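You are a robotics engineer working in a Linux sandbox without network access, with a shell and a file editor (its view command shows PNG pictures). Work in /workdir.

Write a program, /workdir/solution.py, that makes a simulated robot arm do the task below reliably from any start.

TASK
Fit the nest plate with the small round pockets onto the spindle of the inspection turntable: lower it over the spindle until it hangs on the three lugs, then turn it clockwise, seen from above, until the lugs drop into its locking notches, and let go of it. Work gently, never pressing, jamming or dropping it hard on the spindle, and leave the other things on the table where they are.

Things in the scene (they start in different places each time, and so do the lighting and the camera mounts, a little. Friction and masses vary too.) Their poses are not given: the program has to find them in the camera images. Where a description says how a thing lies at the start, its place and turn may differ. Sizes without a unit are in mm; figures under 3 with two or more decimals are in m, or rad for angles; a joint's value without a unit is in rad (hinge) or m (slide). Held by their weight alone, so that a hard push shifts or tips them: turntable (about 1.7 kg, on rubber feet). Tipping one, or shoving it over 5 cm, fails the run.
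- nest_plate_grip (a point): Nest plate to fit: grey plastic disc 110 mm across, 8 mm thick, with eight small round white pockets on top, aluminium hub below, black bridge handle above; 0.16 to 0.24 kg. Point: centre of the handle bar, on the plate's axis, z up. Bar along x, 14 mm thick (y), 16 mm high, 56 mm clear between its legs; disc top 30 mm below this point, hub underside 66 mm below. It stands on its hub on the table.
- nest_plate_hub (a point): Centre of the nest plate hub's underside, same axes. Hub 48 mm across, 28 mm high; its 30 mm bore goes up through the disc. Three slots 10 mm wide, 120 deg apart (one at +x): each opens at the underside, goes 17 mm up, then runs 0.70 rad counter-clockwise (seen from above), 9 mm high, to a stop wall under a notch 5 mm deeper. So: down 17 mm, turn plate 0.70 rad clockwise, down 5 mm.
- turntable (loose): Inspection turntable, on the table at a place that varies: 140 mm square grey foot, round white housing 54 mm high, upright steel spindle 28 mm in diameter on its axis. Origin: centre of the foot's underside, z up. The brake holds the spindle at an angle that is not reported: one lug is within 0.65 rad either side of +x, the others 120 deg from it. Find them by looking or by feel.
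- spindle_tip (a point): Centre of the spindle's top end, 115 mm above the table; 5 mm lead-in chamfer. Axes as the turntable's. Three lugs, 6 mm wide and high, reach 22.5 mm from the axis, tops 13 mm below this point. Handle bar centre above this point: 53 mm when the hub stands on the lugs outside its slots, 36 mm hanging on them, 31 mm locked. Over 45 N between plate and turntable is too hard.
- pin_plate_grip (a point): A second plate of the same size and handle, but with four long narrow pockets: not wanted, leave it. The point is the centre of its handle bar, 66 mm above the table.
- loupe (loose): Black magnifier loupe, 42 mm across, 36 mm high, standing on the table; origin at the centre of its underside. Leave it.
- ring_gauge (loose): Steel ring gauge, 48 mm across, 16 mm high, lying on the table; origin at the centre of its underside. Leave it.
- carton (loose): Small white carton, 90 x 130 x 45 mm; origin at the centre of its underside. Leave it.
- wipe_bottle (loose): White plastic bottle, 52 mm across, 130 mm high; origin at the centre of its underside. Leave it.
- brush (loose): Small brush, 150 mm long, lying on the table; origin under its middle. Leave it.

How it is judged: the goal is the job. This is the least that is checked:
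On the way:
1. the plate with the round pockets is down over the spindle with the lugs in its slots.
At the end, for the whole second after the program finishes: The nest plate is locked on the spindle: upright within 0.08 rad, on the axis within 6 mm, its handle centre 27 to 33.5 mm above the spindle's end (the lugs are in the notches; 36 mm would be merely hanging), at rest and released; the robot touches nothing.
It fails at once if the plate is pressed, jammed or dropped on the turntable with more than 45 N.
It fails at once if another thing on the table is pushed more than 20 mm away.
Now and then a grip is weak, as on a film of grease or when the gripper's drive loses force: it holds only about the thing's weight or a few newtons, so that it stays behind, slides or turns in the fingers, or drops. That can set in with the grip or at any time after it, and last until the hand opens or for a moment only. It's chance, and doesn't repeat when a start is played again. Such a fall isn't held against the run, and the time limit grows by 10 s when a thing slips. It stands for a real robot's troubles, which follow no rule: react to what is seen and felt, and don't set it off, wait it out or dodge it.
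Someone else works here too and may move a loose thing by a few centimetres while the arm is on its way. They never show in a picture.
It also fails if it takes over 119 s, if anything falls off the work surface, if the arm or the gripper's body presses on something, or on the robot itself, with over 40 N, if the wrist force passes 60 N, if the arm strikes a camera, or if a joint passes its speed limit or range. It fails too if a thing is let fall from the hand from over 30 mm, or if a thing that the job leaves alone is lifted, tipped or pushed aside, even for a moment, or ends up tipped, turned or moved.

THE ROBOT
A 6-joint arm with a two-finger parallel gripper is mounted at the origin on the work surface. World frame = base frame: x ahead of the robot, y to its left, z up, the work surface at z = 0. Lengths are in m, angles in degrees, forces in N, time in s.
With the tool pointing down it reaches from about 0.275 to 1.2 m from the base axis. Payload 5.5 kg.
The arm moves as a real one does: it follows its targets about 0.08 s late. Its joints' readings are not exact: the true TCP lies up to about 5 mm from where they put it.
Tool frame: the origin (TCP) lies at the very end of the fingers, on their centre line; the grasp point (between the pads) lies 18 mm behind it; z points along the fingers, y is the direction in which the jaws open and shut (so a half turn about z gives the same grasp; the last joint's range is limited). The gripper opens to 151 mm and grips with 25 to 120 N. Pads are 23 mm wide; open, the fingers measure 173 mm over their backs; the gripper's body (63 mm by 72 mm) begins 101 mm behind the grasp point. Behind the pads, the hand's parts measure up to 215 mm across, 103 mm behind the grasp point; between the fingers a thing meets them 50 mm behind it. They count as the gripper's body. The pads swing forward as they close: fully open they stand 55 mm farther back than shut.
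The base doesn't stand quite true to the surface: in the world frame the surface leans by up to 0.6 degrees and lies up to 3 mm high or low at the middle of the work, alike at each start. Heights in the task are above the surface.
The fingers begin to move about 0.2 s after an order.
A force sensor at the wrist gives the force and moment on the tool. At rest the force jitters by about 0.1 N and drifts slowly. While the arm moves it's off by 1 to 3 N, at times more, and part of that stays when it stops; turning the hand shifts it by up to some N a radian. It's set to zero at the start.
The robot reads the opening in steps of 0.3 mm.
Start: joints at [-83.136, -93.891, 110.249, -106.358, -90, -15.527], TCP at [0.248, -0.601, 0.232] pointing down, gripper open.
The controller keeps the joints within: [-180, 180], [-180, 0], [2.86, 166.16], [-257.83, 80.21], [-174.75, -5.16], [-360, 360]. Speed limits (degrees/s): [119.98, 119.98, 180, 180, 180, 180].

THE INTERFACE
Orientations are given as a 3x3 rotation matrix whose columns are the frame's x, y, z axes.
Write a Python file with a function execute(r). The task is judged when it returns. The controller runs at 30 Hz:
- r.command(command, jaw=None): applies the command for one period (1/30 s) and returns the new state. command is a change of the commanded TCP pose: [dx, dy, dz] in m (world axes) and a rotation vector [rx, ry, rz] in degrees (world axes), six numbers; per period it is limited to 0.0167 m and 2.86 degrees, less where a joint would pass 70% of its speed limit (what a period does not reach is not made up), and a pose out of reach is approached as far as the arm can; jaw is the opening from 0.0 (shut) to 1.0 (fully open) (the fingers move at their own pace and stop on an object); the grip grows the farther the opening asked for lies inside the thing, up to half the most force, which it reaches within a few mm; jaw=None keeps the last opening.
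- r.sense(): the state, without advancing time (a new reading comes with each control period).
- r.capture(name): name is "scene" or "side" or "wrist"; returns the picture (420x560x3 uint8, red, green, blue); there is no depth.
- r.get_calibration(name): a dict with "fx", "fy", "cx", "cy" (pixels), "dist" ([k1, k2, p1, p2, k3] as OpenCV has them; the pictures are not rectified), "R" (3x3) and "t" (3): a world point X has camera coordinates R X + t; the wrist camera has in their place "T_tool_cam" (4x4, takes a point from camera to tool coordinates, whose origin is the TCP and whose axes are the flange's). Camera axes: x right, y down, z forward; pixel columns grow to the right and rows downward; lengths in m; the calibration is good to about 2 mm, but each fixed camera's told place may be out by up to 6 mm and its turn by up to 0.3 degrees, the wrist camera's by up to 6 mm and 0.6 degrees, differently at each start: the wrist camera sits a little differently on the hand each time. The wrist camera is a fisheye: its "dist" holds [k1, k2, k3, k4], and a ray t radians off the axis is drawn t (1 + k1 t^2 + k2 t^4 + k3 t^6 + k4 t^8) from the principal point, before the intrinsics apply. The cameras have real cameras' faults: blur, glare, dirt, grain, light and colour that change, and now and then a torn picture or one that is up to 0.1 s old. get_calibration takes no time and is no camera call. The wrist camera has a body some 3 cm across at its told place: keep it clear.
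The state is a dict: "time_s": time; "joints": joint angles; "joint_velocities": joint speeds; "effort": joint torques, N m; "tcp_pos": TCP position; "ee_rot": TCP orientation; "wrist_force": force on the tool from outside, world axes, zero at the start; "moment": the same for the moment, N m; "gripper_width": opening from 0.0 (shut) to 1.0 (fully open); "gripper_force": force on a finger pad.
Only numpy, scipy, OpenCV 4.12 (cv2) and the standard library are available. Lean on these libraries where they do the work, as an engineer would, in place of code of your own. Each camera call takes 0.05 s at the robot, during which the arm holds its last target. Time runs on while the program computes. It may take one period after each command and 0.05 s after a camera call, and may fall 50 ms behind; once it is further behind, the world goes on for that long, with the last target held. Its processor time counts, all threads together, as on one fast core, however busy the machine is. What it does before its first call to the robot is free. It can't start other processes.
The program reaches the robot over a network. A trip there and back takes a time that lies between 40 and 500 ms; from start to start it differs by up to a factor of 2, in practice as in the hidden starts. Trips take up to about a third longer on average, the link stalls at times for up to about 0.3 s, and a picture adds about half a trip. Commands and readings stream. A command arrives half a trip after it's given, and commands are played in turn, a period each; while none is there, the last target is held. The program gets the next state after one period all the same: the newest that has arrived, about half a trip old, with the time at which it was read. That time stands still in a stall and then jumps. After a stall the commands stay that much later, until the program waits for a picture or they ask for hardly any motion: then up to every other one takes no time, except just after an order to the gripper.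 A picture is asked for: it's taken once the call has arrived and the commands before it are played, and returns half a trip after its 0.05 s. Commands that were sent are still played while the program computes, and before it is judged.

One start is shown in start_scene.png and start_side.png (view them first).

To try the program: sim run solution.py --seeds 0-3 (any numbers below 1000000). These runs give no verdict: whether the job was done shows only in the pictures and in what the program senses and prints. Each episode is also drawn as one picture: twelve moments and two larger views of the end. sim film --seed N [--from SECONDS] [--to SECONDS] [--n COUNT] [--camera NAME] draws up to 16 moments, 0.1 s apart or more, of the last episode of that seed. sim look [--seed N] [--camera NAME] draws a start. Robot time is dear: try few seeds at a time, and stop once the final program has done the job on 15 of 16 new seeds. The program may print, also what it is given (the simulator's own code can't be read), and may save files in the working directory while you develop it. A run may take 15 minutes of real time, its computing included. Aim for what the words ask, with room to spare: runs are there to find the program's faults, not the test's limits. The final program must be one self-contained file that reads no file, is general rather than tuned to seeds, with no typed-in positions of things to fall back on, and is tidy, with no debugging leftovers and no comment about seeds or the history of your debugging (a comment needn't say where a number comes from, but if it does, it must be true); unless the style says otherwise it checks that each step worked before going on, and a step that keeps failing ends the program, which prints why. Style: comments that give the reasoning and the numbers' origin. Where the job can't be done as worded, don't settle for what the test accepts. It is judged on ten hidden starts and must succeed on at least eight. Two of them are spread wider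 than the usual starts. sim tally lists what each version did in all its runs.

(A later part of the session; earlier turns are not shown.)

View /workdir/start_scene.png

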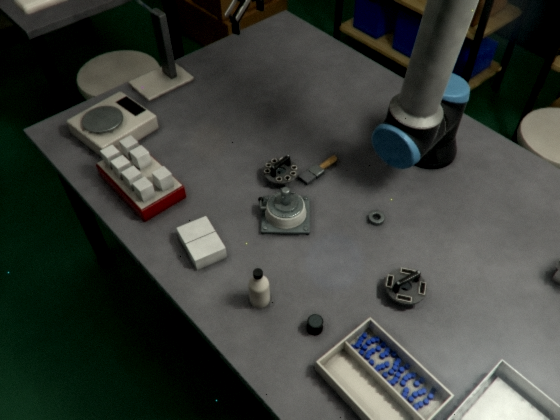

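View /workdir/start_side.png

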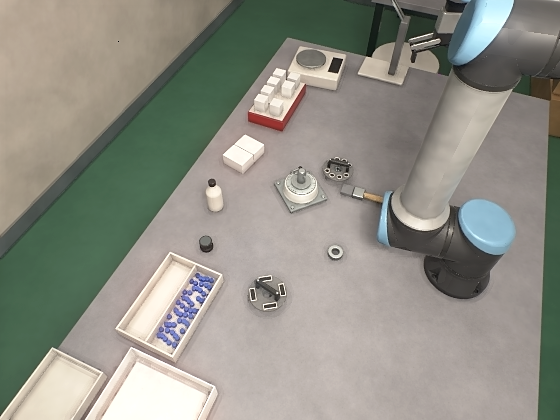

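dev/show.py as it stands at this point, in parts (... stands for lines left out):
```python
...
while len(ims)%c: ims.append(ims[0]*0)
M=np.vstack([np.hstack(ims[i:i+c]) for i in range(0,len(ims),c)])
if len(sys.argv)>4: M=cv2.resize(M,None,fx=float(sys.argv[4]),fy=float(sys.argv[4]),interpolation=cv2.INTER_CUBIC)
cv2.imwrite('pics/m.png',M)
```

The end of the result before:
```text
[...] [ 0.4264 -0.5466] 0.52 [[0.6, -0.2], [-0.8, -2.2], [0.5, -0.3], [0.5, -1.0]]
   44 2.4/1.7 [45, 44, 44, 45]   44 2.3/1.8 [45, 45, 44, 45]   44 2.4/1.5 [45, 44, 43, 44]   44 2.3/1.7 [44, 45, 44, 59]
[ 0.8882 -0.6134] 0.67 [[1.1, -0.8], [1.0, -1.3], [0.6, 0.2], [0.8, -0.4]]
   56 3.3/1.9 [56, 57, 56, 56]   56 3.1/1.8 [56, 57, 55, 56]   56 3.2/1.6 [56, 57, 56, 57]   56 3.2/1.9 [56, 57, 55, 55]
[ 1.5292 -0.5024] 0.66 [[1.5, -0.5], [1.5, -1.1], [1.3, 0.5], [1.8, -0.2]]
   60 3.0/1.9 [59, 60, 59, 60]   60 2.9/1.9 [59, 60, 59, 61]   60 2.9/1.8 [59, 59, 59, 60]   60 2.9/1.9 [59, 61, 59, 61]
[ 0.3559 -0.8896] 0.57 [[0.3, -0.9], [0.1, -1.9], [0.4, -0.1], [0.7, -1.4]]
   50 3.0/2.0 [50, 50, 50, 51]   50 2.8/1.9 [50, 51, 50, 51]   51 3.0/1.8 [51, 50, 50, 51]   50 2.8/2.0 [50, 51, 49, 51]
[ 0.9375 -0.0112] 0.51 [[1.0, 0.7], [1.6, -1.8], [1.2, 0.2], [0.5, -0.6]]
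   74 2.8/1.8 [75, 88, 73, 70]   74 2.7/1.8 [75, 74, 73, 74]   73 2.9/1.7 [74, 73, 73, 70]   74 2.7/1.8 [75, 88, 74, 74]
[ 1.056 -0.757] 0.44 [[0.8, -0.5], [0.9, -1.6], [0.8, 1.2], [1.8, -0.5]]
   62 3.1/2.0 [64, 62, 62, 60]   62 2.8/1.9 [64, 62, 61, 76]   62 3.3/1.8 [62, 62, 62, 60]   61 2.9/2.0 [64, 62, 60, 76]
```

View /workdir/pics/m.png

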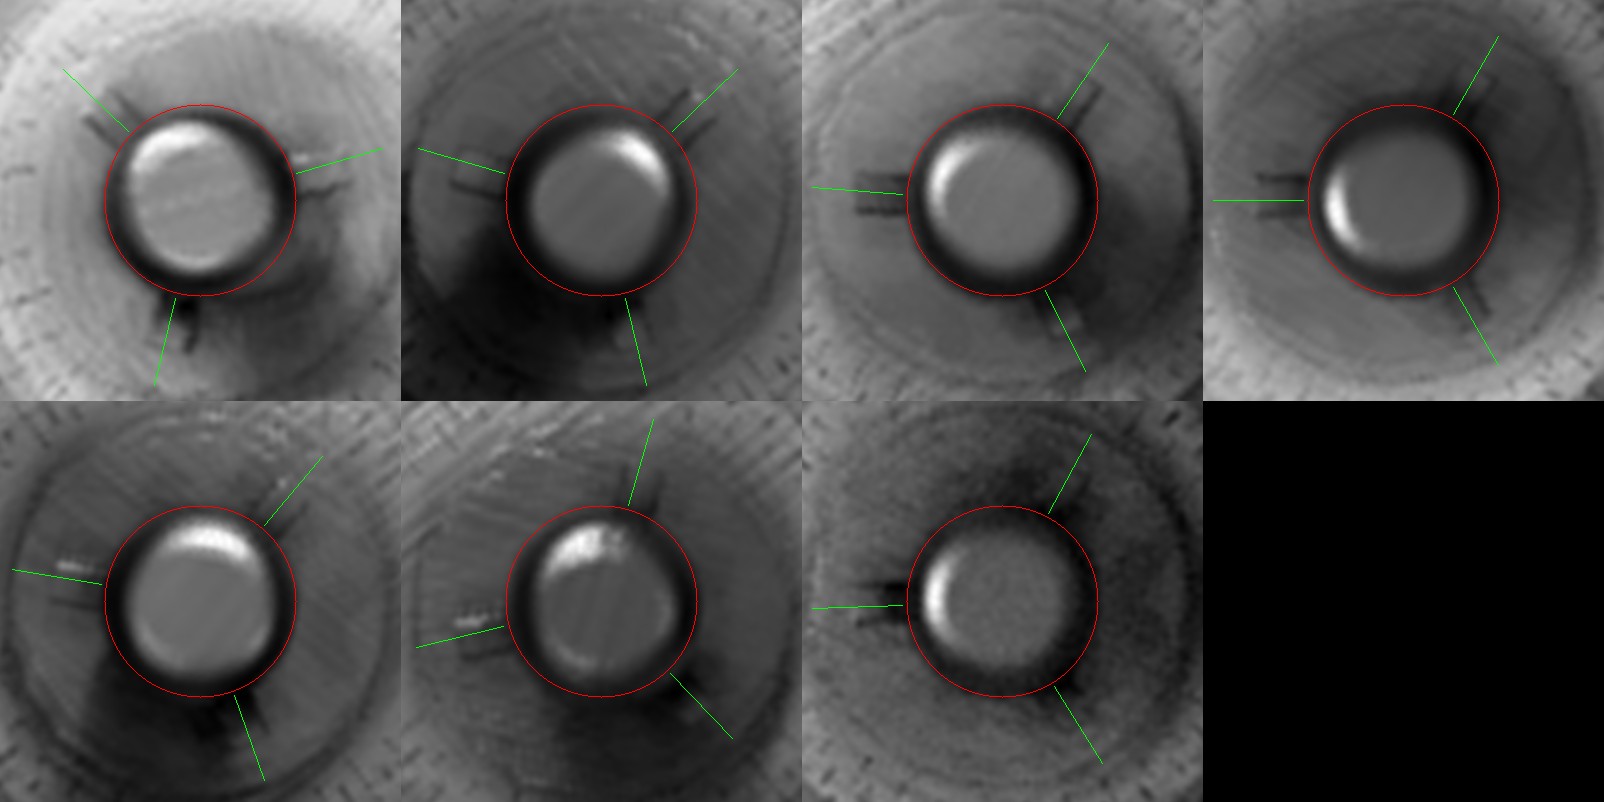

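```bash
cd /workdir; python3 - <<'E'
s=open('solution.py').read()
a=s.index('def lug_evidence');b=s.index('def ranked_lug')
s=s[:a]+'''def spindle_centre(camera, views, pose):
    """The centre of the spindle's dark chamfer, from views taken above it."""
    plane = plane_of(pose, TIP - CHAMFER)
    patches = [Patch(camera, view, plane, 0.03, 0.0004) for view in views]
    score = -np.mean([p.disc_score(SPINDLE_RADIUS, 0.001) for p in patches], axis=0)
    centre, value = patches[0].peak_near(score, plane.pos, 0.003)
    return centre if value > 0.25 else plane.pos


def lug_evidence(camera, views, centre, yaw):
    """For each whole degree in 0..119 from yaw, how much it looks like the lugs' angle.

    The lugs are steel on steel: only their side edges show, as a thin line or a step, light
    or dark. A complex Gabor filter answers to all of these alike. Its size is summed over
    the views; summing logarithms over the six edges keeps one shadow's edge from winning."""
    along = np.arange(0.016, 0.0221, 0.001)     # the lugs reach from 14 to 22.5 mm (task)
    across = np.arange(-0.007, 0.0071, 0.0005)
    turn = np.exp(1j * (yaw + np.arange(360) * DEG))
    flat = turn[:, None, None] * (along[None, None, :] + 1j * across[None, :, None])
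    points = at_height(centre, centre[2] + CHAMFER - LUG_BELOW_TIP) + np.stack(
        [flat.real, flat.imag, np.zeros(flat.shape)], axis=-1)
    from_edge = across[:, None] - np.array([-0.5, 0.5]) * LUG_WIDTH
    window = np.exp(-0.5 * (from_edge / 0.0012) ** 2)
    wave = np.exp(2j * np.pi * from_edge / 0.003)       # 3 mm is about 3 pixels
    gabor = window * (wave - np.average(wave, axis=0, weights=window))
    energy = 1e-3
    for view in views:
        pixels = camera.project(view, points).astype(np.float32).reshape(360, -1, 2)
        profile = cv2.remap(view.grey, pixels, None, cv2.INTER_CUBIC).reshape(flat.shape).mean(2)
        energy = energy + np.abs(profile @ gabor)
    evidence = np.log(energy).reshape(3, 120, 2).sum(axis=(0, 2))
    return (evidence - evidence.mean()) / evidence.std()


'''+s[b:]
s=s.replace('''TIP = 0.115                                             # task
LUG_TOP, LUG_WIDTH = TIP - 0.013, 0.006                 # task
''','''TIP, CHAMFER, SPINDLE_RADIUS = 0.115, 0.005, 0.014      # task
LUG_BELOW_TIP, LUG_WIDTH = 0.013, 0.006                 # task
''')
s=s.replace('''        evidence = lug_evidence(self.camera, [s.view for s in self.turntable.sightings],
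                                self.turntable.pose)
''','''        views, pose = [s.view for s in self.turntable.sightings], self.turntable.pose
        centre = spindle_centre(self.camera, views, pose)
        self.tip_from_screws = centre + CHAMFER * UP - pose.apply(SCREWS.mean(0))
        evidence = lug_evidence(self.camera, views, centre, pose.yaw)
''')
s=s.replace('''    # ---- finding things
''','''    @property
    def tip(self):
        return self.turntable.pose.apply(SCREWS.mean(0)) + self.tip_from_screws

    # ---- finding things
''')
s=s.replace("self.turntable.pose.apply((TIP + ON_TIP + 0.004) * UP) -","self.tip + (ON_TIP + 0.004) * UP -").replace("tip = self.turntable.pose.apply(TIP * UP)[2]","tip = self.tip[2]")
open('solution.py','w').write(s)
E
cat solution.py dev/rec.py > dev/trial.py; sim run dev/trial.py --seeds 1-3 | grep -v drawn
```

```text
seed 1: ran (59.98 s, 0.45 s of it while the program computed)
  peaks (forces smoothed over 0.04 s; joint_speed as a share of its limit): {'wrist_N': 12.89, 'joint_speed': 0.48}
  printed:
      4.6 s  survey 1.6845197677612305 0.5871282815933228
     11.1 s  turntable at [510.5  89.1  -2.9] mm, a lug at 56 deg (2.8 sigma)
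     15.1 s  plate at [411.1 385.1  66.9] mm, bar at 39 deg, tilted 0.1 deg
     18.4 s  held [  0.38  -0.15 -16.24]
     19.5 s  shift [-0.03 -0.01 -0.04]
     22.4 s  shift [-0.33 -0.1   0.54]
     22.4 s  tt [-0.26 -0.9  -0.09]
     24.1 s  shift [-0.05 -0.02  0.23]
     31.7 s  yaw -3.9 height 55.51 [  0.45103686  -0.06343124 -14.74620245]
     32.5 s  shift [-0.07 -0.03 -0.03]
     42.8 s  yaw 56.1 height 38.53 [  1.1324154   -0.74425699 -31.71784363]
     43.5 s  shift [ 0.26 -0.12  0.12]
    False
     50.8 s  stop at -5.1
     55.5 s  drop 4.9976305289679
     58.4 s  end 0.03243229822542533 13.712539808709368
    data/r_218204634.pkl
seed 2: ran (59.73 s, 0.51 s of it while the program computed)
  peaks (forces smoothed over 0.04 s; joint_speed as a share of its limit): {'wrist_N': 12.8, 'joint_speed': 0.53}; upsets: ['nest_plate was moved 19 mm at 13.2 s']
  printed:
      4.6 s  survey 1.4164561033248901 0.633540689945221
     11.8 s  turntable at [503.1 -88.3  -5.6] mm, a lug at 50 deg (2.7 sigma)
     15.8 s  plate at [ 524.1 -379.8   60.1] mm, bar at 164 deg, tilted 0.1 deg
     19.5 s  held [  0.09  -0.55 -15.92]
     20.7 s  shift [-0.03 -0.03  0.06]
     23.8 s  shift [ 0.05 -0.08 -0.02]
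     23.8 s  tt [-0.01 -0.45 -0.67]
     25.6 s  shift [-0.03  0.01  0.07]
     32.1 s  yaw -10.1 height 55.39 [  0.50422682  -0.29296079 -14.84048933]
     32.9 s  shift [-0.03 -0.02 -0.02]
     43.4 s  yaw 49.9 height 38.43 [  0.7217234   -1.05962314 -31.81760753]
     44.3 s  shift [ 0.02 -0.2   1.05]
    False
     51.7 s  stop at -4.8
     55.0 s  drop 4.965995187936362
     58.2 s  end 0.03279178377410556 7.564592918244949
    data/r_218210468.pkl
seed 3: ran (58.08 s, 0.38 s of it while the program computed)
  peaks (forces smoothed over 0.04 s; joint_speed as a share of its limit): {'wrist_N': 13.6, 'joint_speed': 0.51}; upsets: ['nest_plate was moved 25 mm at 3.8 s']
  printed:
      4.5 s  survey 1.7116538286209106 0.639657735824585
     11.3 s  turntable at [ 607.6 -109.    -2.5] mm, a lug at 44 deg (2.4 sigma)
     15.9 s  plate at [510.9 309.4  67.9] mm, bar at 92 deg, tilted 0.1 deg
     19.2 s  held [  0.16   0.07 -15.62]
     20.3 s  shift [-0.   -0.04  0.03]
     24.0 s  shift [ 0.07 -0.35 -0.35]
     24.0 s  tt [-0.06  0.07 -0.62]
     25.6 s  shift [ 0.06  0.05 -0.32]
     32.6 s  yaw -16.3 height 55.61 [  0.79146388  -0.38310105 -14.63490435]
     33.4 s  shift [-0.1  -0.02 -0.22]
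     42.8 s  yaw 43.7 height 38.62 [  0.67301881  -0.43707262 -31.62372139]
     43.5 s  shift [ 0.07 -0.17  0.46]
    False
     50.6 s  stop at -4.8
     53.8 s  drop 4.965801492323036
     56.5 s  end 0.03238528937746464 1.4205815968189104
    data/r_218199463.pkl
3 run
```

```bash
cd /workdir; cat > dev/plot.py <<'E'
import pickle,sys,numpy as np,cv2
L=pickle.load(open(sys.argv[1],'rb'))['log'];t0=float(sys.argv[2]);t1=float(sys.argv[3]) if len(sys.argv)>3 else 1e9
S=[s for c,s in L if t0<s['time_s']<t1];t=np.array([s['time_s'] for s in S])
g=lambda k:np.array([s[k] for s in S])
P=g('tcp_pos')*1e3;R=g('ee_rot')
ch=[('z',P[:,2:]),('xy',P[:,:2]-P[len(P)//2,:2]),('yaw',np.degrees(np.arctan2(R[:,1,0],R[:,0,0]))[:,None]),('F',g('wrist_force')),('Mxy/.42',g('moment')[:,:2]/.42),('Mz',g('moment')[:,2:]),('grip',np.c_[g('gripper_width')*151,g('gripper_force')])]
W,H=1500,170;out=[]
for n,v in ch:
    if n=='xy': v=np.clip(v,-5,5)
    I=np.full((H,W,3),255,'u1');lo,hi=v.min(),v.max();X=(t-t[0])/(t[-1]-t[0])*(W-1)
    for k in range(int(t[0])+1,int(t[-1])+1,2):
        x=int((k-t[0])/(t[-1]-t[0])*W);cv2.line(I,(x,0),(x,H),(225,)*3);cv2.putText(I,str(k),(x,H-3),0,.4,(0,0,0))
    for i in range(v.shape[1]): cv2.polylines(I,[np.c_[X,(H-10)-(v[:,i]-lo)/(hi-lo+1e-9)*(H-20)].astype('i4')],False,[(0,0,220),(0,160,0),(220,0,0)][i])
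    cv2.putText(I,'%s %.2f..%.2f'%(n,lo,hi),(5,15),0,.5,(0,0,0));I[-1]=0;out.append(I)
cv2.imwrite('pics/m.png',np.vstack(out))
E
python3 dev/plot.py data/r_218204634.pkl 23.5 56.5
```

View /workdir/pics/m.png

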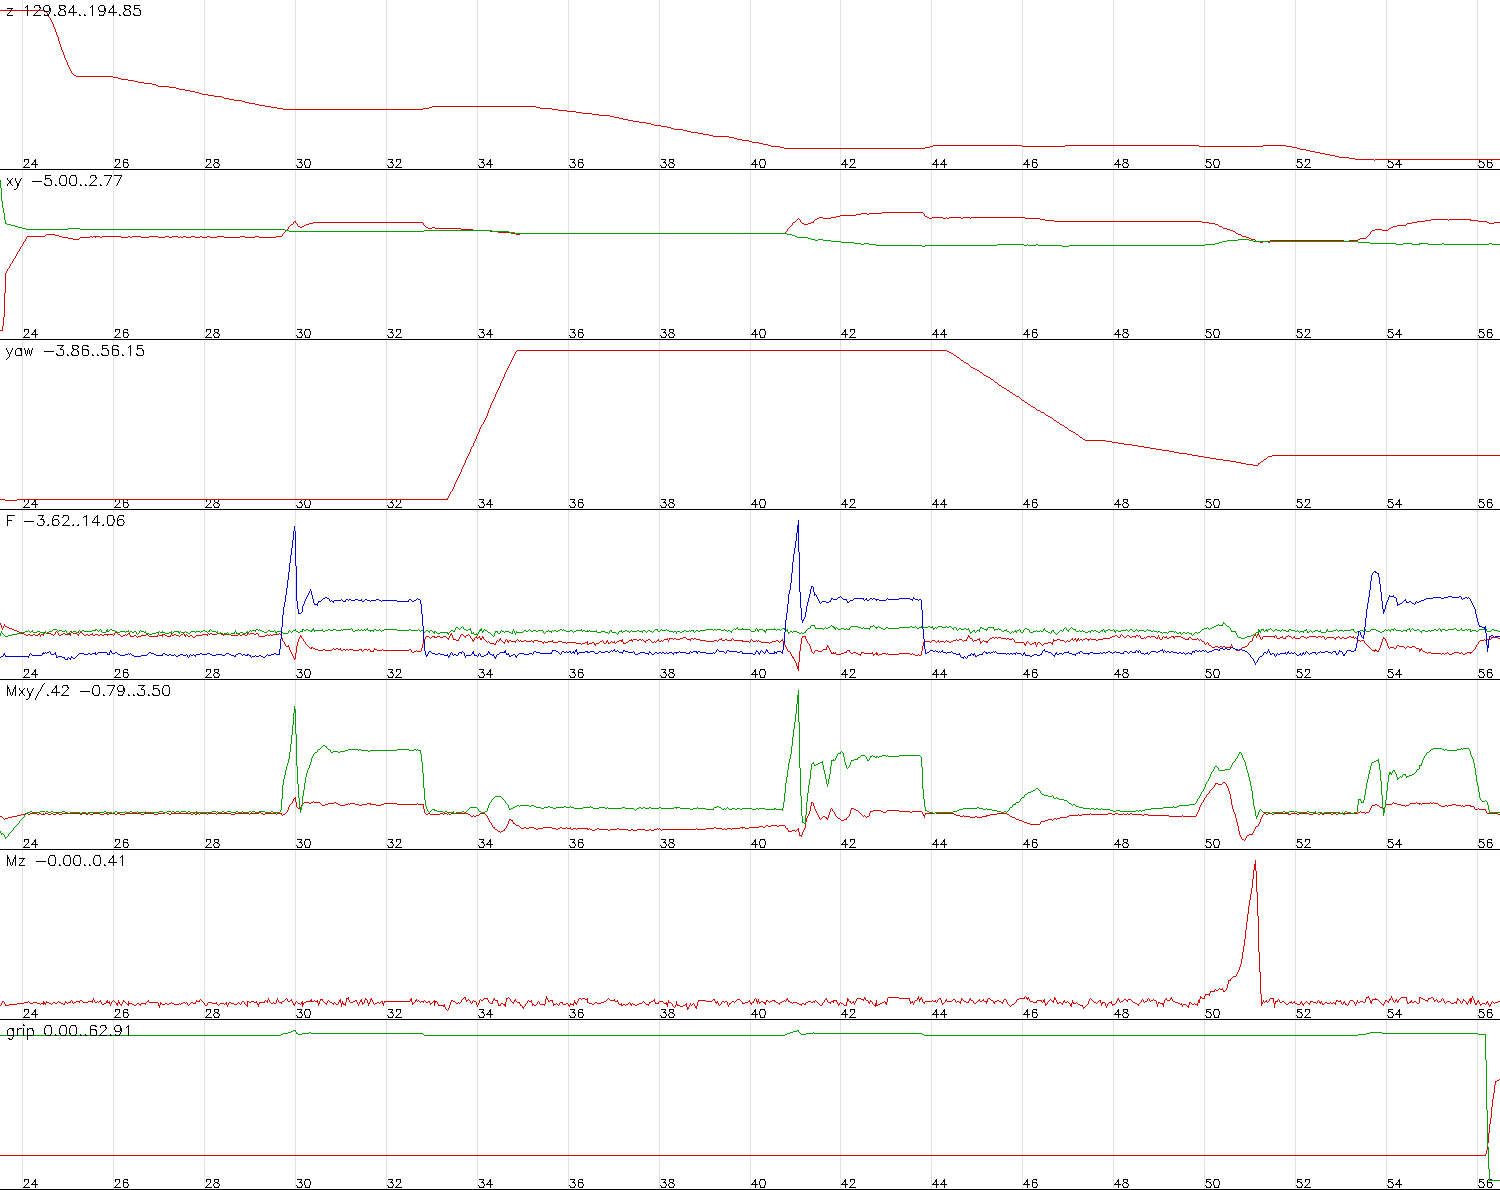

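```bash
cd /workdir; python3 - <<'E'
s=open('solution.py').read()
s=s[:s.index('# ---------------------------------------------------------------------------- moving')]
s=s.replace("SCREWS = on_circle(0.082, [45, 135, 225, 315], 0.018)","SCREWS = on_circle(0.082, [45, 135, 225, 315], 0.016)")
s=s.replace('''

PIXEL_NOISE = 0.2       # features fit to 0.1-0.2 pixels (measured)
''','')
s=s.replace('''# ---------------------------------------------------------------------------- seeing
''','''# ---------------------------------------------------------------------------- seeing

PIXEL_NOISE = 0.2       # features fit to 0.1-0.3 pixels (measured)

''')
s=s.replace('''def search_turntable(''','''def search_fallen_plate(camera, view, centre, half, step):
    """The best matches of the ring pattern at any height and lean, best first.

    The heights run from the table to the spindle's tip. Resting on the rims of hub and
    disc the plate leans 42 deg (task's sizes); the grid is as coarse as the pattern allows."""
    leans = np.vstack([np.zeros(3), on_circle(22 * DEG, range(0, 360, 60), 0.0),
                       on_circle(38 * DEG, range(0, 360, 36), 0.0)])
    found = [search_plate(camera, view, Pose(at_height(centre, z), rot), half, step)
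             for z in np.linspace(0.06, 0.17, 5) for rot in Rotation.from_rotvec(leans).as_matrix()]
    return sorted(found, key=lambda f: -f[0])


def search_turntable(''')
s=s.replace('''def sight_screws(camera, view, pose):
    return sight(camera, view, pose, SCREWS, lambda p: p.disc_score(SCREW_RADIUS, 0.001), 0.3)
''','''def sight_screws(camera, view, pose, screws=SCREWS):
    return sight(camera, view, pose, screws, lambda p: p.disc_score(SCREW_RADIUS, 0.001), 0.3)


def pin_down_plate(camera, view, pose):
    """The plate's sighting and exact pose from a rough one, or None if it is not there."""
    for _ in range(3):      # a better pose makes the rings rounder and finds more of them
        sighting = sight_rings(camera, view, pose)
        if len(sighting.points) < 4:
            return None
        pose, error = camera.fit(sighting, pose, np.repeat([0.02, 10 * DEG], 3))
        if len(sighting.points) == len(RINGS) and error < 0.3:
            break
    return (sighting, pose) if len(sighting.points) >= 6 and error < 0.5 else None
''')
s=s.replace('''class Retry(Exception):
    """This try went wrong: let go, look again and take a new grip."""
''','''class Retry(Exception):
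    """This try went wrong: set the plate down, look again and take a new grip."""


class Misplaced(Exception):
    """The plate is held well but is not over the spindle: look at the turntable again."""
''')
s+='''# ---------------------------------------------------------------------------- moving

PERIOD = 1 / 30
TURN_SPEED = 75 * DEG   # peak; a command may ask for 86 deg/s (task)
SENSOR_LEVER = 0.42     # from the force sensor down to the held plate's hub (measured)


class Arm:
    """Keeps the commanded pose and the newest state."""

    def __init__(self, robot):
        self.robot = robot
        self.state = robot.sense()
        self.target = self.sensed

    @property
    def sensed(self):
        return Pose(np.array(self.state["tcp_pos"]), np.array(self.state["ee_rot"]))

    @property
    def wrench(self):
        return np.r_[self.state["wrist_force"], self.state["moment"]]

    @property
    def opening(self):
        return self.state["gripper_width"] * JAW_SPAN

    @property
    def time(self):
        return self.state["time_s"]

    def step(self, pose, opening=None):
        turn = Rotation.from_matrix(pose.rot @ self.target.rot.T).as_rotvec(degrees=True)
        self.state = self.robot.command([*(pose.pos - self.target.pos), *turn],
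                                        None if opening is None else opening / JAW_SPAN)
        self.target = pose

    def hold(self, seconds):
        for _ in range(round(seconds / PERIOD)):
            self.step(self.target)

    def move(self, pos, rot=None, speed=0.4, opening=None):
        """A straight, smooth move through free space; speed is its peak."""
        start = self.target
        shift = pos - start.pos
        turn = np.zeros(3) if rot is None else Rotation.from_matrix(rot @ start.rot.T).as_rotvec()
        distance = np.linalg.norm(shift)
        # Near the base, joint 1 sets the pace; commands are cut at 84 deg/s (task).
        path = np.linspace(start.pos, pos, 10)
        speed = min(speed, 70 * DEG * np.hypot(path[:, 0], path[:, 1]).min())
        # The profile 3u^2 - 2u^3 peaks at 1.5 times its mean speed; the root keeps its
        # acceleration under 1 m/s^2.
        seconds = max(1.5 * distance / speed, 1.5 * np.linalg.norm(turn) / TURN_SPEED,
                      np.sqrt(6 * distance), 0.1)
        for u in np.linspace(0, 1, int(np.ceil(seconds / PERIOD)) + 1)[1:]:
            self.step(start.nudged(np.r_[shift, turn] * u * u * (3 - 2 * u)), opening)

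    def rise_to(self, z, speed=0.4):
        if self.target.pos[2] < z:
            self.move(at_height(self.target.pos, z), speed=speed)

    def wait_for(self, condition, seconds):
        """Hold still until the readings, which arrive late, meet the condition."""
        for _ in range(round(seconds / PERIOD)):
            if condition():
                return True
            self.step(self.target)
        return condition()

    def open_to(self, opening):
        self.step(self.target, opening)
        if not self.wait_for(lambda: abs(self.opening - opening) < 0.004, 4.0):
            raise Failure("the fingers do not reach the opening asked for")

    def rest_wrench(self):
        """The mean wrist load once the arm has arrived."""
        self.wait_for(lambda: np.linalg.norm(self.sensed.pos - self.target.pos) < 0.0006, 1.5)
        self.hold(0.2)
        readings = []
        for _ in range(6):
            self.hold(PERIOD)
            readings.append(self.wrench)
        return np.mean(readings, axis=0)

    def look(self):
        """A wrist picture with the arm at rest."""
        self.hold(0.27)     # the arm lags 0.08 s and a picture may be 0.1 s old (task)
        picture = self.robot.capture("wrist")
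        self.step(self.target)
        self.wait_for(lambda: np.abs(self.state["joint_velocities"]).max() < 0.5, 1.0)
        if np.linalg.norm(self.sensed.pos - self.target.pos) > 0.003:
            self.target = self.sensed   # what a command did not reach is not made up (task)
        return View(cv2.cvtColor(picture, cv2.COLOR_RGB2GRAY).astype(np.float32), self.sensed)


class Touch:
    """Force-guarded moves of the held plate, with the tool pointing down.

    Readings arrive up to half a second after the command that caused them, too late to
    stop on. So the target may only lead the newest reading by a small amount: the arm is
    a spring (17 N/mm vertically and 0.3 N m/deg in turning, measured), and the lead bounds
    the force whatever the link's delay. Meanwhile the plate gives way to sideways forces,
    which centres it on the spindle."""

    LEAD, SLOW_LEAD = 0.0013, 0.0006    # at most 22 N if surprised, 10 N at an expected stop
    PRESS = 0.0002                      # about 5 N while making sure of a stop
    GIVE = 0.0002                       # m per N; plate in pads yields 0.25 mm/N (measured)

    def __init__(self, arm, held, zero):
        """held: the plate's place in the tool; zero: the wrist load when it touches nothing."""
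        self.arm, self.held, self.zero = arm, held, zero
        self.pos, self.yaw = arm.target.apply(held), arm.target.yaw
        self.sag = np.clip(self.sensed_pos - self.pos, -0.0004, 0.0004)[:2]

    @property
    def sensed_pos(self):
        return self.arm.sensed.apply(self.held)

    @property
    def sensed_yaw(self):
        return self.yaw + wrap(self.arm.sensed.yaw - self.yaw)

    @property
    def load(self):
        """Sideways force (x, y), upward force and torque about the vertical.

        The moments give the sideways force with a tenth of the force readings' drift."""
        _, _, fz, mx, my, mz = self.arm.wrench - self.zero
        return np.array([-my, mx]) / SENSOR_LEVER, fz, mz

    def step(self, z, yaw):
        sideways = self.load[0]
        size = np.linalg.norm(sideways)
        if size > 0.5:      # under this it may be a vertical force on one lug
            # Reckoned from where the force was read, so that the delay cannot make it swing.
            shift = (self.sensed_pos[:2] - self.sag + self.GIVE * sideways * (1 - 0.3 / size)
                     - self.pos[:2])
            self.pos[:2] += shift * min(1.0, 0.008 * PERIOD / (np.linalg.norm(shift) + 1e-9))
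        self.pos[2], self.yaw = z, yaw
        rot = hand_down(yaw)
        self.arm.step(Pose(self.pos - rot @ self.held, rot))
        if self.arm.opening < EMPTY_HAND:
            raise Retry("the plate left the fingers")

    def lower(self, floor, stops):
        """Lower until the plate is borne and return that height, or None on reaching floor.

        stops are the heights at which it is expected to be borne."""
        pressing = 0.0
        for _ in range(round(40 / PERIOD)):
            z = self.sensed_pos[2]
            expected = any(abs(z - stop) < 0.002 for stop in stops)
            # 2.8 N is more than the plate's weight (task) and the sensor's drift (measured).
            if self.load[1] > (1.5 if pressing else 2.8):
                # Elsewhere it may be the chamfer: allow time for the plate to give way.
                pressing += PERIOD
                if pressing > (0.6 if expected else 2.5):
                    return z
                lead = self.PRESS
            elif z < floor + 0.0005:
                return None
            else:
                pressing = 0.0
                lead = self.SLOW_LEAD if expected else self.LEAD
            self.step(max(z - lead, self.pos[2] - 0.005 * PERIOD, floor), self.yaw)
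        raise Retry("the plate does not go down")

    def lift_to(self, z):
        for height in np.linspace(self.pos[2], z, 7)[1:]:
            self.step(height, self.yaw)
        self.arm.wait_for(lambda: self.sensed_pos[2] > z - 0.0005, 1.0)

    def turn(self, yaw, lead):
        """Turn about the plate's axis; stop and return False if something is in the way."""
        way = np.sign(yaw - self.yaw)
        pace = min(3.5 * lead, 45 * DEG) * PERIOD
        for _ in range(round(20 / PERIOD)):
            now = self.sensed_yaw
            if -way * self.load[2] > 0.10:      # N m; turning freely reads 0.02 (measured)
                self.step(self.pos[2], self.yaw + np.clip(now - self.yaw, -2.5 * DEG, 2.5 * DEG))
                return False
            if abs(now - yaw) < 0.3 * DEG:
                return True
            room = min(way * (yaw - self.yaw), lead - way * (self.yaw - now), pace)
            self.step(self.pos[2], self.yaw + way * max(room, 0.0))
        return False


# ---------------------------------------------------------------------------- the job

CLEAR_Z = 0.145         # 15 mm over the tallest loose thing, the bottle (task)
LOOK_Z = CLEAR_Z - 0.055                            # open fingers end 55 mm back (task)
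CARRY_Z = CLEAR_Z + BAR_ABOVE_HUB - BAR_BEHIND_TCP  # the held plate's hub is at CLEAR_Z
MOVED = 0.013           # more than the camera's told mounting can explain between two views
UPRIGHT = 4 * DEG       # the bore's 2 mm of play over its 36 mm allow the plate 3 deg (task)
PLATE_WEIGHT = 2.0      # task, give or take 0.4
TIME_LIMIT = 119.0      # task
GRIPS = 5               # tries before giving up

# From each of these TCP places the camera covers a 0.7 m square of the table; together they
# cover the table in front of the robot.
SURVEY = [np.array([0.46, y, 0.25]) for y in (-0.22, 0.22)]

# Least search scores. Measured: the wanted plate scores about 0.6 and the other plate 0.3;
# the turntable scores over 1.2.
PLATE_SCORE, TURNTABLE_SCORE = 0.42, 0.8


class Job:
    def __init__(self, robot):
        self.camera = Camera(robot.get_calibration("wrist"))
        self.arm = Arm(robot)
        self.plate = self.turntable = None      # None while the place is not known
        self.tip_from_screws = None
        self.lug_angles = []    # from the foot's x axis, modulo 60 deg, likeliest first
        self.home = None        # where the plate last stood upright on the table
        self.held = None        # the plate's pose in the tool, as gripped
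        self.slid = 0.0         # how far it has slid down the fingers; None if not known
        self.touch = None       # set while the plate is being worked on the spindle

    def say(self, text):
        print(f"{self.arm.time:5.1f} s  {text}")

    @property
    def tip(self):
        return self.turntable.pose.apply(SCREWS.mean(0)) + self.tip_from_screws

    # ---- finding things

    def view_pose(self, pos, yaw, z, offset=(0.0, 0.0)):
        """TCP place and rotation that put pos under the camera, plus offset in tool x and y."""
        rot = hand_down(yaw)
        return at_height(pos - rot @ (self.camera.mount.pos + [*offset, 0.0]), z), rot

    def survey(self):
        """Look over the table from high up: the views, each with the camera's place."""
        views = []
        for pos in sorted(SURVEY, key=lambda p: np.linalg.norm(p - self.arm.target.pos)):
            self.arm.move(pos, hand_down(0.0), speed=0.5)
            view = self.arm.look()
            views.append((view, view.tool.apply(self.camera.mount.pos)))
        return views

    def best_in(self, views, search, z):
        found = [search(self.camera, view, Pose(at_height(above, z), np.eye(3)), 0.35, 0.002)
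                 for view, above in views]
        return max(found, key=lambda f: f[0])

    def find_both(self):
        for _ in range(2):      # a picture may be torn
            views = self.survey()
            score, pose = self.best_in(views, search_turntable, 0.0)
            if score > TURNTABLE_SCORE:
                self.turntable = Thing(pose)
                score, pose = self.best_in(views, search_plate, BAR_ABOVE_HUB)
                self.plate = Thing(pose) if score > PLATE_SCORE else None
                return
        raise Failure("the turntable is not in sight")

    def find_plate(self):
        """Search for the plate on the table, then on the spindle, then leaning anywhere."""
        views = self.survey()
        for z in (BAR_ABOVE_HUB, self.tip[2] + HANGING, self.tip[2] + ON_LUGS):
            score, pose = self.best_in(views, search_plate, z)
            if score > PLATE_SCORE:
                return pose
        self.say("no upright plate in sight: searching for a leaning one")
        return max((search_fallen_plate(self.camera, view, above, 0.3, 0.0025)[0]
                    for view, above in views), key=lambda f: f[0])[1]

    def note(self, thing, sighting, pose):
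        """Add a sighting; if the thing has been moved, its older sightings no longer hold."""
        if (np.linalg.norm(pose.pos - thing.pose.pos) > MOVED
                or abs(wrap(pose.yaw - thing.pose.yaw)) > 3 * DEG):
            thing.sightings = []
        thing.pose = pose
        thing.sightings.append(sighting)

    def adjust(self):
        self.camera.adjust([t for t in (self.turntable, self.plate) if t and t.sightings])

    def see_turntable(self):
        """Look for the turntable near its last place; the view, or None if it is not there."""
        for _ in range(3):      # a picture may be torn
            view = self.arm.look()
            score, pose = search_turntable(self.camera, view, self.turntable.pose, 0.18, 0.0015)
            sighting = sight_screws(self.camera, view, pose)
            if score < TURNTABLE_SCORE or len(sighting.points) < 3:
                continue
            pose, error = self.camera.fit(sighting, pose, np.array(
                [0.01, 0.01, 0.002, 0.3 * DEG, 0.3 * DEG, 0.1]))
            if error < 0.7:
                self.note(self.turntable, sighting, pose)
                return view
        return None

    def inspect_turntable(self):
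        """Close views at three turns of the hand: for its place, its lugs and the camera."""
        way = 1 if wrap(self.arm.target.yaw - bearing(self.turntable.pose.pos)) < 0 else -1
        plan = [(-45, 0.0), (0, 0.02), (0, -0.02), (45, 0.0)]
        for turn, aside in plan + plan[::-1]:
            pos = self.turntable.pose.pos
            self.arm.move(*self.view_pose(pos, bearing(pos) + way * turn * DEG, LOOK_Z, (0, aside)))
            self.see_turntable()
            if len(self.turntable.sightings) == len(plan):
                break
        if len(self.turntable.sightings) < 2:
            raise Failure("the turntable cannot be made out from close by")
        self.adjust()
        views, pose = [s.view for s in self.turntable.sightings], self.turntable.pose
        centre = spindle_centre(self.camera, views, pose)
        self.tip_from_screws = centre + CHAMFER * UP - pose.apply(SCREWS.mean(0))
        evidence = lug_evidence(self.camera, views, centre, pose.yaw)
        self.lug_angles = ranked_lug_angles(evidence)
        self.say(f"spindle tip at {np.round(1000 * self.tip)} mm, "
                 f"a lug at {evidence.argmax() + pose.yaw / DEG:.0f} deg")

    def turntable_in_place(self, view):
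        """Whether a screw that the plate overhead does not hide is still where it was."""
        pose = self.turntable.pose
        in_view = view.tool.local(pose.apply(SCREWS))[:, 0] > 0.025
        return in_view.any() and len(sight_screws(self.camera, view, pose, SCREWS[in_view]).points)

    def see_plate(self):
        """Look for the plate near its last place, at first as it lay, then lying any way."""
        known = self.plate.pose
        for tries in range(3):  # a picture may be torn
            view = self.arm.look()
            found = ([search_plate(self.camera, view, known, 0.16, 0.0015)] if tries < 2 else
                     search_fallen_plate(self.camera, view, known.pos, 0.12, 0.0015)[:4])
            for _, pose in found:
                # The pattern repeats every half turn: keep to the turn it had.
                if pose.rot[:, 0] @ known.rot[:, 0] < 0:
                    pose = Pose(pose.pos, pose.rot @ rot_z(np.pi))
                seen = pin_down_plate(self.camera, view, pose)
                if seen:
                    self.note(self.plate, *seen)
                    return True
        return False

    def grasp_yaw(self):
        """Along the bar, with the camera on the side away from the robot's base."""
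        ahead = bearing(self.plate.pose.pos)
        return ahead + wrap(self.plate.pose.yaw - ahead, np.pi)

    def look_z(self):
        return max(LOOK_Z, self.plate.pose.pos[2] + 0.025)

    def locate_plate(self):
        """Find the plate and look straight down on it, turned 45 deg from the grasp.

        With the view before the grasp, this makes a second pair for the camera's mounting."""
        for _ in range(3):
            self.plate = Thing(self.plate.pose if self.plate else self.find_plate())
            yaw = self.grasp_yaw()
            yaw += np.copysign(45 * DEG, wrap(self.arm.target.yaw - yaw))
            self.arm.move(*self.view_pose(self.plate.pose.pos, yaw, self.look_z()))
            if self.see_plate():
                return
            self.plate = None
            self.arm.rise_to(CARRY_Z)
        raise Failure("the plate with the round pockets is nowhere to be seen face up")

    def height_on_spindle(self):
        """The bar's height over the tip if the spindle is in the plate's bore, else None.

        Nothing else could hold the plate upright so high and so near the turntable."""
        offset = self.plate.pose.pos - self.tip
        if (np.hypot(*offset[:2]) < 0.06 and self.plate.pose.tilt < 2 * UPRIGHT
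                and LOCKED - 0.006 < offset[2] < ON_LUGS + 0.004):
            return offset[2]
        return None

    def is_locked(self):
        height = self.height_on_spindle()
        return (height is not None and height < (HANGING + LOCKED) / 2
                and self.plate.pose.tilt < UPRIGHT)

    # ---- holding the plate

    def grasp(self):
        """Grip the bar; returns the wrist load to be expected with the plate hanging free."""
        arm = self.arm
        for _ in range(3):      # until it lies where the arm went
            aimed = self.plate.pose.pos
            arm.move(at_height(aimed, self.look_z()), hand_down(self.grasp_yaw()))
            if not self.see_plate():
                self.plate = None
                raise Retry("the plate is no longer in sight")
            if np.linalg.norm(self.plate.pose.pos - aimed) < MOVED:
                break
        self.adjust()
        plate = self.plate.pose
        self.say(f"plate at {np.round(1000 * plate.pos)} mm, leaning {plate.tilt / DEG:.0f} deg")
        rot = hand_down(self.grasp_yaw())
        if plate.tilt > UPRIGHT:
            along = np.sign(plate.rot[:, 0] @ rot[:, 0])
            rot = plate.rot * [along, -along, -1.0]
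            # Narrow the hand before leaning it, so that it sweeps less.
            arm.rise_to(CLEAR_Z)
            arm.open_to(JAW_AROUND_BAR)
            arm.move(plate.pos - 0.07 * rot[:, 2], rot, speed=0.15)
        elif abs(plate.pos[2] - BAR_ABOVE_HUB) < 0.012 or self.home is None:
            self.home = plate
        arm.move(plate.pos - 0.022 * rot[:, 2], rot, opening=JAW_AROUND_BAR)
        arm.open_to(JAW_AROUND_BAR)
        arm.move(plate.pos + BAR_BEHIND_TCP * rot[:, 2], speed=0.08)
        zero = arm.rest_wrench() - [0, 0, PLATE_WEIGHT, 0, 0, 0]
        arm.step(arm.target, JAW_GRIP)
        arm.wait_for(lambda: arm.opening < 0.016, 3.0)
        # The pads swing about 1 mm forward as the grip builds up (measured): make room.
        arm.move(arm.target.pos - 0.001 * rot[:, 2])
        view = arm.look()
        if arm.opening < EMPTY_HAND:
            raise Retry("the fingers closed on nothing")
        meant = Pose(-BAR_BEHIND_TCP * UP, hand_down(0.0))
        held = self.see_held(view, meant) or self.see_held(arm.look(), meant)
        if held is None or np.linalg.norm(held.pos - meant.pos) > 0.005:
            raise Retry("the plate is not where it should be in the fingers")
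        self.held, self.slid = held, 0.0
        return zero

    def see_held(self, view, guess):
        """The plate's pose in the tool, or None. The pads keep the bar square to the tool."""
        view = View(view.grey, Pose(np.zeros(3), np.eye(3)))
        sighting = sight_rings(self.camera, view, guess, RINGS[:NEAR_RINGS])
        if len(sighting.points) < 3:
            return None
        pose, error = self.camera.fit(sighting, guess,
                                      np.array([0.01, 0.01, 0.01, 1e-3, 1e-3, 0.3 * DEG]))
        return pose if error < 0.5 else None

    def check_grip(self, view, allowed=0.001):
        """Raise Retry if two pictures running show the plate shifted in the fingers.

        A swing of 3 deg about the pads shows as a shift of 1 mm along the bar. Depth is
        seen less well, to about 1 mm (measured)."""
        for again in (True, False):
            if self.arm.opening < EMPTY_HAND:
                raise Retry("the plate left the fingers")
            held = self.see_held(view, self.held)
            if held is not None:
                shift = held.pos - self.held.pos
                if abs(shift[0]) < allowed and abs(shift[2]) < 0.002:
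                    return
            if again:
                view = self.arm.look()
        self.slid = None if held is None else shift[2]
        raise Retry("the plate has slipped in the fingers")

    def lift(self):
        """Take the plate up, making sure that it comes along while a fall would be short."""
        self.arm.move(self.arm.target.pos + 0.012 * UP, speed=0.06)
        self.check_grip(self.arm.look())
        self.arm.rise_to(CARRY_Z, speed=0.3)

    def set_down(self):
        """After a mishap, lower a plate still in the fingers until something bears it."""
        arm = self.arm
        if self.held is None:
            return
        try:
            if arm.opening < EMPTY_HAND:
                self.plate = None
            elif self.touch:
                self.touch.lower(self.tip[2] + LOCKED - 0.002, self.stops())
                self.plate.pose = Pose(self.touch.sensed_pos, rot_z(self.touch.yaw))
            elif self.home and arm.target.pos[2] > CLEAR_Z or arm.target.tilt < UPRIGHT / 2:
                self.put_back()
        except Retry:
            self.plate = None

    def put_back(self):
        """Return the plate to the free spot of the table that it came from."""
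        arm = self.arm
        self.plate.pose = self.home
        rot = hand_down(self.grasp_yaw())
        standing = self.home.pos - rot @ self.held.pos + (self.slid or 0.0) * UP
        if np.hypot(*(arm.target.pos - standing)[:2]) > 0.005:
            arm.rise_to(CARRY_Z)
            arm.move(at_height(standing, CARRY_Z), rot, speed=0.35)
            # It may have slipped further on the way.
            held = self.see_held(arm.look(), self.held)
            self.slid = None if held is None else held.pos[2] - self.held.pos[2]
        if arm.opening < EMPTY_HAND:
            raise Retry("the plate left the fingers")
        # A slide of 24 mm would take the bar off the pads; a swing lowers the hub's rim.
        lowest, highest = (0.0, 0.026) if self.slid is None else (self.slid, self.slid + 0.005)
        start = self.home.pos[2] - self.held.pos[2] * rot[2, 2] + highest
        arm.move(at_height(arm.target.pos, min(start, arm.target.pos[2])), speed=0.2)
        touch = Touch(arm, self.held.pos, arm.rest_wrench())
        touch.lower(self.home.pos[2] + lowest - 0.002, [self.home.pos[2] + lowest])

    def let_go(self):
        arm = self.arm
        self.held = self.touch = None
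        if arm.opening < JAW_SPAN - 0.01:
            arm.open_to(JAW_AROUND_BAR)
            arm.move(arm.target.pos - 0.04 * arm.target.rot[:, 2], speed=0.15)
            arm.rise_to(CLEAR_Z)
            arm.open_to(JAW_SPAN)
        if self.plate is None:
            arm.rise_to(CARRY_Z)    # it may be on the spindle, standing higher than CLEAR_Z

    # ---- the bayonet

    def stops(self):
        return self.tip[2] + np.array([ON_LUGS, HANGING, LOCKED])

    def entry_yaw(self, lug_angle, near):
        """The turn of the hand, within 30 deg of near, that may bring slots over the lugs."""
        return near + wrap(self.turntable.pose.yaw + lug_angle - near, 60 * DEG)

    def hover(self):
        """Bring the held plate to 4 mm above the spindle, after a new look at the turntable."""
        arm = self.arm
        arm.rise_to(CARRY_Z, speed=0.1)
        for _ in range(3):      # until it stands where the arm went
            aimed = self.turntable.pose.pos
            yaw = self.entry_yaw(self.lug_angles[0], bearing(aimed))
            # 15 mm short of overhead, the plate hides none of the housing.
            arm.move(*self.view_pose(aimed, yaw, CARRY_Z, (0.015, 0.0)), speed=0.35)
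            view = self.see_turntable()
            self.check_grip(view or arm.look())
            if view is None:
                raise Retry("the turntable is no longer in sight")
            if np.linalg.norm(self.turntable.pose.pos - aimed) < MOVED:
                break
        # Plate and turntable are measured in one picture, so the camera's errors cancel.
        self.adjust()
        self.held.pos[:2] = (self.see_held(view, self.held) or self.held).pos[:2]
        rot = hand_down(self.entry_yaw(self.lug_angles[0], yaw))
        over = self.tip + (ON_TIP + 0.004) * UP - rot @ self.held.pos
        arm.move(at_height(over, CARRY_Z), rot, speed=0.25)
        view = arm.look()
        self.check_grip(view)
        if not (self.turntable_in_place(view) or self.turntable_in_place(arm.look())):
            raise Misplaced("the turntable has moved")
        arm.move(over, speed=0.06)

    def enter_slots(self):
        """Lower the plate until it hangs on the lugs, and return that height.

        Where the hub stands on the lugs instead, lift it clear and try the next angle."""
        touch, tip = self.touch, self.tip[2]
        middle = bearing(self.tip) + LOCK_TURN / 2      # keeps the hand's turn in range
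        for lug_angle in list(self.lug_angles):
            first = self.entry_yaw(lug_angle, touch.yaw)
            for yaw in (first, first + np.copysign(60 * DEG, wrap(middle - first))):
                if not touch.turn(yaw, 15 * DEG):
                    raise Retry("the plate does not turn freely above the lugs")
                z = touch.lower(tip + LOCKED - 0.002, self.stops())
                self.check_grip(self.arm.look(), allowed=0.002)
                if z is None:
                    raise Misplaced("the plate met no lugs")
                self.say(f"at {yaw / DEG:.0f} deg the bar stops {1000 * (z - tip):.1f} mm "
                         "above the tip")
                if z - tip > (ON_TIP - CHAMFER + ON_LUGS) / 2:
                    raise Misplaced("the hub stands on the spindle's tip")
                if z - tip < HANGING + 0.004:
                    self.lug_angles.remove(lug_angle)
                    self.lug_angles.insert(0, lug_angle)
                    # Felt heights are better than seen ones.
                    self.tip_from_screws[2] += z - tip - HANGING
                    return z
                touch.lift_to(max(z, tip + ON_LUGS - 0.001) + 0.0012)
        raise Retry("the slots fit the lugs at no angle")

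    def mount(self):
        """From held in the air to hanging on the lugs; returns that height."""
        for _ in range(3):
            try:
                self.hover()
                self.touch = Touch(self.arm, self.held.pos, self.arm.rest_wrench())
                return self.enter_slots()
            except Misplaced as reason:
                self.say(f"{reason}: looking again")
                self.touch = None
        raise Retry("the plate keeps missing the spindle")

    def lock(self, hanging, remaining):
        """Turn the hanging plate clockwise by remaining and lower it into the notches."""
        touch = self.touch
        seat = hanging - (HANGING - LOCKED)
        end = touch.yaw - remaining
        for feel_for_wall in (False, True):
            touch.lift_to(hanging + 0.0012)     # the slots leave the lugs 3 mm of height (task)
            # The stop walls are 5 deg past the notches' middle (measured). The leads bound
            # the torque to 0.7 N m on the way and 0.3 N m where a wall is expected.
            free = (touch.turn(end - 25 * DEG, 1 * DEG) if feel_for_wall
                    else touch.turn(end, 2.2 * DEG))
            if not free:
                touch.turn(touch.sensed_yaw + 4 * DEG, 2.2 * DEG)
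            z = touch.lower(seat - 0.002, [hanging, seat])
            if z is None or z < (hanging + seat) / 2:
                break
            self.check_grip(self.arm.look(), allowed=0.002)
        else:
            raise Retry("the lugs do not drop into the notches")
        if z is not None:
            self.say(f"turned, and dropped {1000 * (hanging - z):.1f} mm into the notches")
            touch.lift_to(z)
        self.plate.pose = Pose(touch.sensed_pos, rot_z(touch.yaw))

    def fit(self):
        """One grip's work, from wherever the plate is to locked."""
        zero = self.grasp()
        height, remaining = self.height_on_spindle(), LOCK_TURN
        if height is None:
            self.lift()
            hanging = self.mount()
        else:
            self.touch = Touch(self.arm, self.held.pos, zero)
            if height > HANGING + 0.004:
                self.touch.lift_to(max(self.touch.pos[2], self.tip[2] + ON_LUGS) + 0.001)
                hanging = self.enter_slots()
            else:
                hanging = self.touch.lower(self.tip[2] + LOCKED, self.stops())
                if hanging is None:
                    raise Retry("the plate is not hanging on the lugs")
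                # The turn made so far lies between 0 and LOCK_TURN, less than 60 deg apart.
                entry = self.entry_yaw(self.lug_angles[0], self.touch.yaw + LOCK_TURN / 2)
                remaining = max(0.0, LOCK_TURN - (entry - self.touch.yaw))
        self.lock(hanging, remaining)

    def run(self):
        self.find_both()
        self.inspect_turntable()
        self.locate_plate()
        for _ in range(GRIPS):
            try:
                self.fit()
                felt_locked = True
            except (Retry, Misplaced) as reason:
                self.say(f"{reason}: starting on a new grip")
                self.set_down()
                felt_locked = False
            self.let_go()
            if felt_locked and self.arm.time > TIME_LIMIT - 6:
                self.say("done by feel; no time is left for a last look")
                return
            self.locate_plate()
            if self.is_locked():
                self.say(f"done: locked, the bar {1000 * self.height_on_spindle():.1f} mm "
                         "above the tip")
                return
        raise Failure(f"the plate is not locked after {GRIPS} grips")


def execute(r):
    job = Job(r)
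    try:
        job.run()
    except Failure as reason:
        job.say(f"stopped: {reason}")
'''
s=s.replace('''BAR_BEHIND_TCP = 0.016 ''','''EMPTY_HAND = 0.007      # gripping the bar the opening reads 10 mm (measured)
BAR_BEHIND_TCP = 0.016 ''')
open('solution.py','w').write(s)
E
cat solution.py dev/rec.py > dev/trial.py; sim run dev/trial.py --seeds 4-9 | grep -v drawn
```

```text
seed 4: ran (60.56 s, 0.25 s of it while the program computed)
  peaks (forces smoothed over 0.04 s; joint_speed as a share of its limit): {'wrist_N': 8.81, 'joint_speed': 0.46}
  printed:
     11.6 s  spindle tip at [672. 137. 110.] mm, a lug at 60 deg
     16.4 s  plate at [ 497. -393.   56.] mm, leaning 0 deg
     41.4 s  at 0 deg the bar stops 37.3 mm above the tip
     54.6 s  turned, and dropped 5.0 mm into the notches
     59.0 s  done: locked, the bar 29.0 mm above the tip
    data/r_218602393.pkl
seed 5: ran (56.85 s, 0.42 s of it while the program computed)
  peaks (forces smoothed over 0.04 s; joint_speed as a share of its limit): {'wrist_N': 10.36, 'joint_speed': 0.5}
  printed:
     11.2 s  spindle tip at [607. -46. 110.] mm, a lug at 73 deg
     15.2 s  plate at [400. 372.  64.] mm, leaning 0 deg
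     32.1 s  at 13 deg the bar stops 53.4 mm above the tip
     41.1 s  at 73 deg the bar stops 36.4 mm above the tip
     51.2 s  turned, and dropped 5.0 mm into the notches
     55.4 s  done: locked, the bar 30.0 mm above the tip
    data/r_218597613.pkl
seed 6: ran (60.42 s, 0.55 s of it while the program computed)
  peaks (forces smoothed over 0.04 s; joint_speed as a share of its limit): {'wrist_N': 11.24, 'joint_speed': 0.49}
  printed:
     11.8 s  spindle tip at [456.  10. 116.] mm, a lug at 61 deg
     16.0 s  plate at [ 567. -235.   67.] mm, leaning 0 deg
     40.6 s  at 1 deg the bar stops 37.6 mm above the tip
     54.5 s  turned, and dropped 4.9 mm into the notches
     58.8 s  done: locked, the bar 28.2 mm above the tip
    data/r_218601362.pkl
seed 7: ran (61.0 s, 0.42 s of it while the program computed)
  peaks (forces smoothed over 0.04 s; joint_speed as a share of its limit): {'wrist_N': 9.87, 'joint_speed': 0.52}
  printed:
     12.0 s  spindle tip at [563. -23. 114.] mm, a lug at 149 deg
     16.3 s  plate at [502. 402.  67.] mm, leaning 0 deg
     41.2 s  at -31 deg the bar stops 36.2 mm above the tip
     54.8 s  turned, and dropped 5.0 mm into the notches
     59.4 s  done: locked, the bar 30.6 mm above the tip
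    data/r_218601618.pkl
seed 8: ran (55.93 s, 0.39 s of it while the program computed)
  peaks (forces smoothed over 0.04 s; joint_speed as a share of its limit): {'wrist_N': 10.62, 'joint_speed': 0.53}; upsets: ['nest_plate was moved 16 mm at 12.2 s']
  printed:
     11.0 s  spindle tip at [508. -44. 114.] mm, a lug at 128 deg
     14.7 s  plate at [ 447. -257.   62.] mm, leaning 0 deg
     31.5 s  at 8 deg the bar stops 52.5 mm above the tip
     40.2 s  at 68 deg the bar stops 35.5 mm above the tip
     50.4 s  turned, and dropped 5.1 mm into the notches
     54.4 s  done: locked, the bar 30.6 mm above the tip
    data/r_218724983.pkl
seed 9: ran (57.88 s, 0.27 s of it while the program computed)
  peaks (forces smoothed over 0.04 s; joint_speed as a share of its limit): {'wrist_N': 11.04, 'joint_speed': 0.45}; upsets: ['nest_plate was moved 22 mm at 12.6 s']
  printed:
     11.3 s  spindle tip at [613.  37. 116.] mm, a lug at 51 deg
     15.2 s  plate at [512. 282.  67.] mm, leaning 0 deg
     39.8 s  at -9 deg the bar stops 35.9 mm above the tip
     52.1 s  turned, and dropped 5.0 mm into the notches
     56.3 s  done: locked, the bar 29.8 mm above the tip
    data/r_218727483.pkl
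6 run
```

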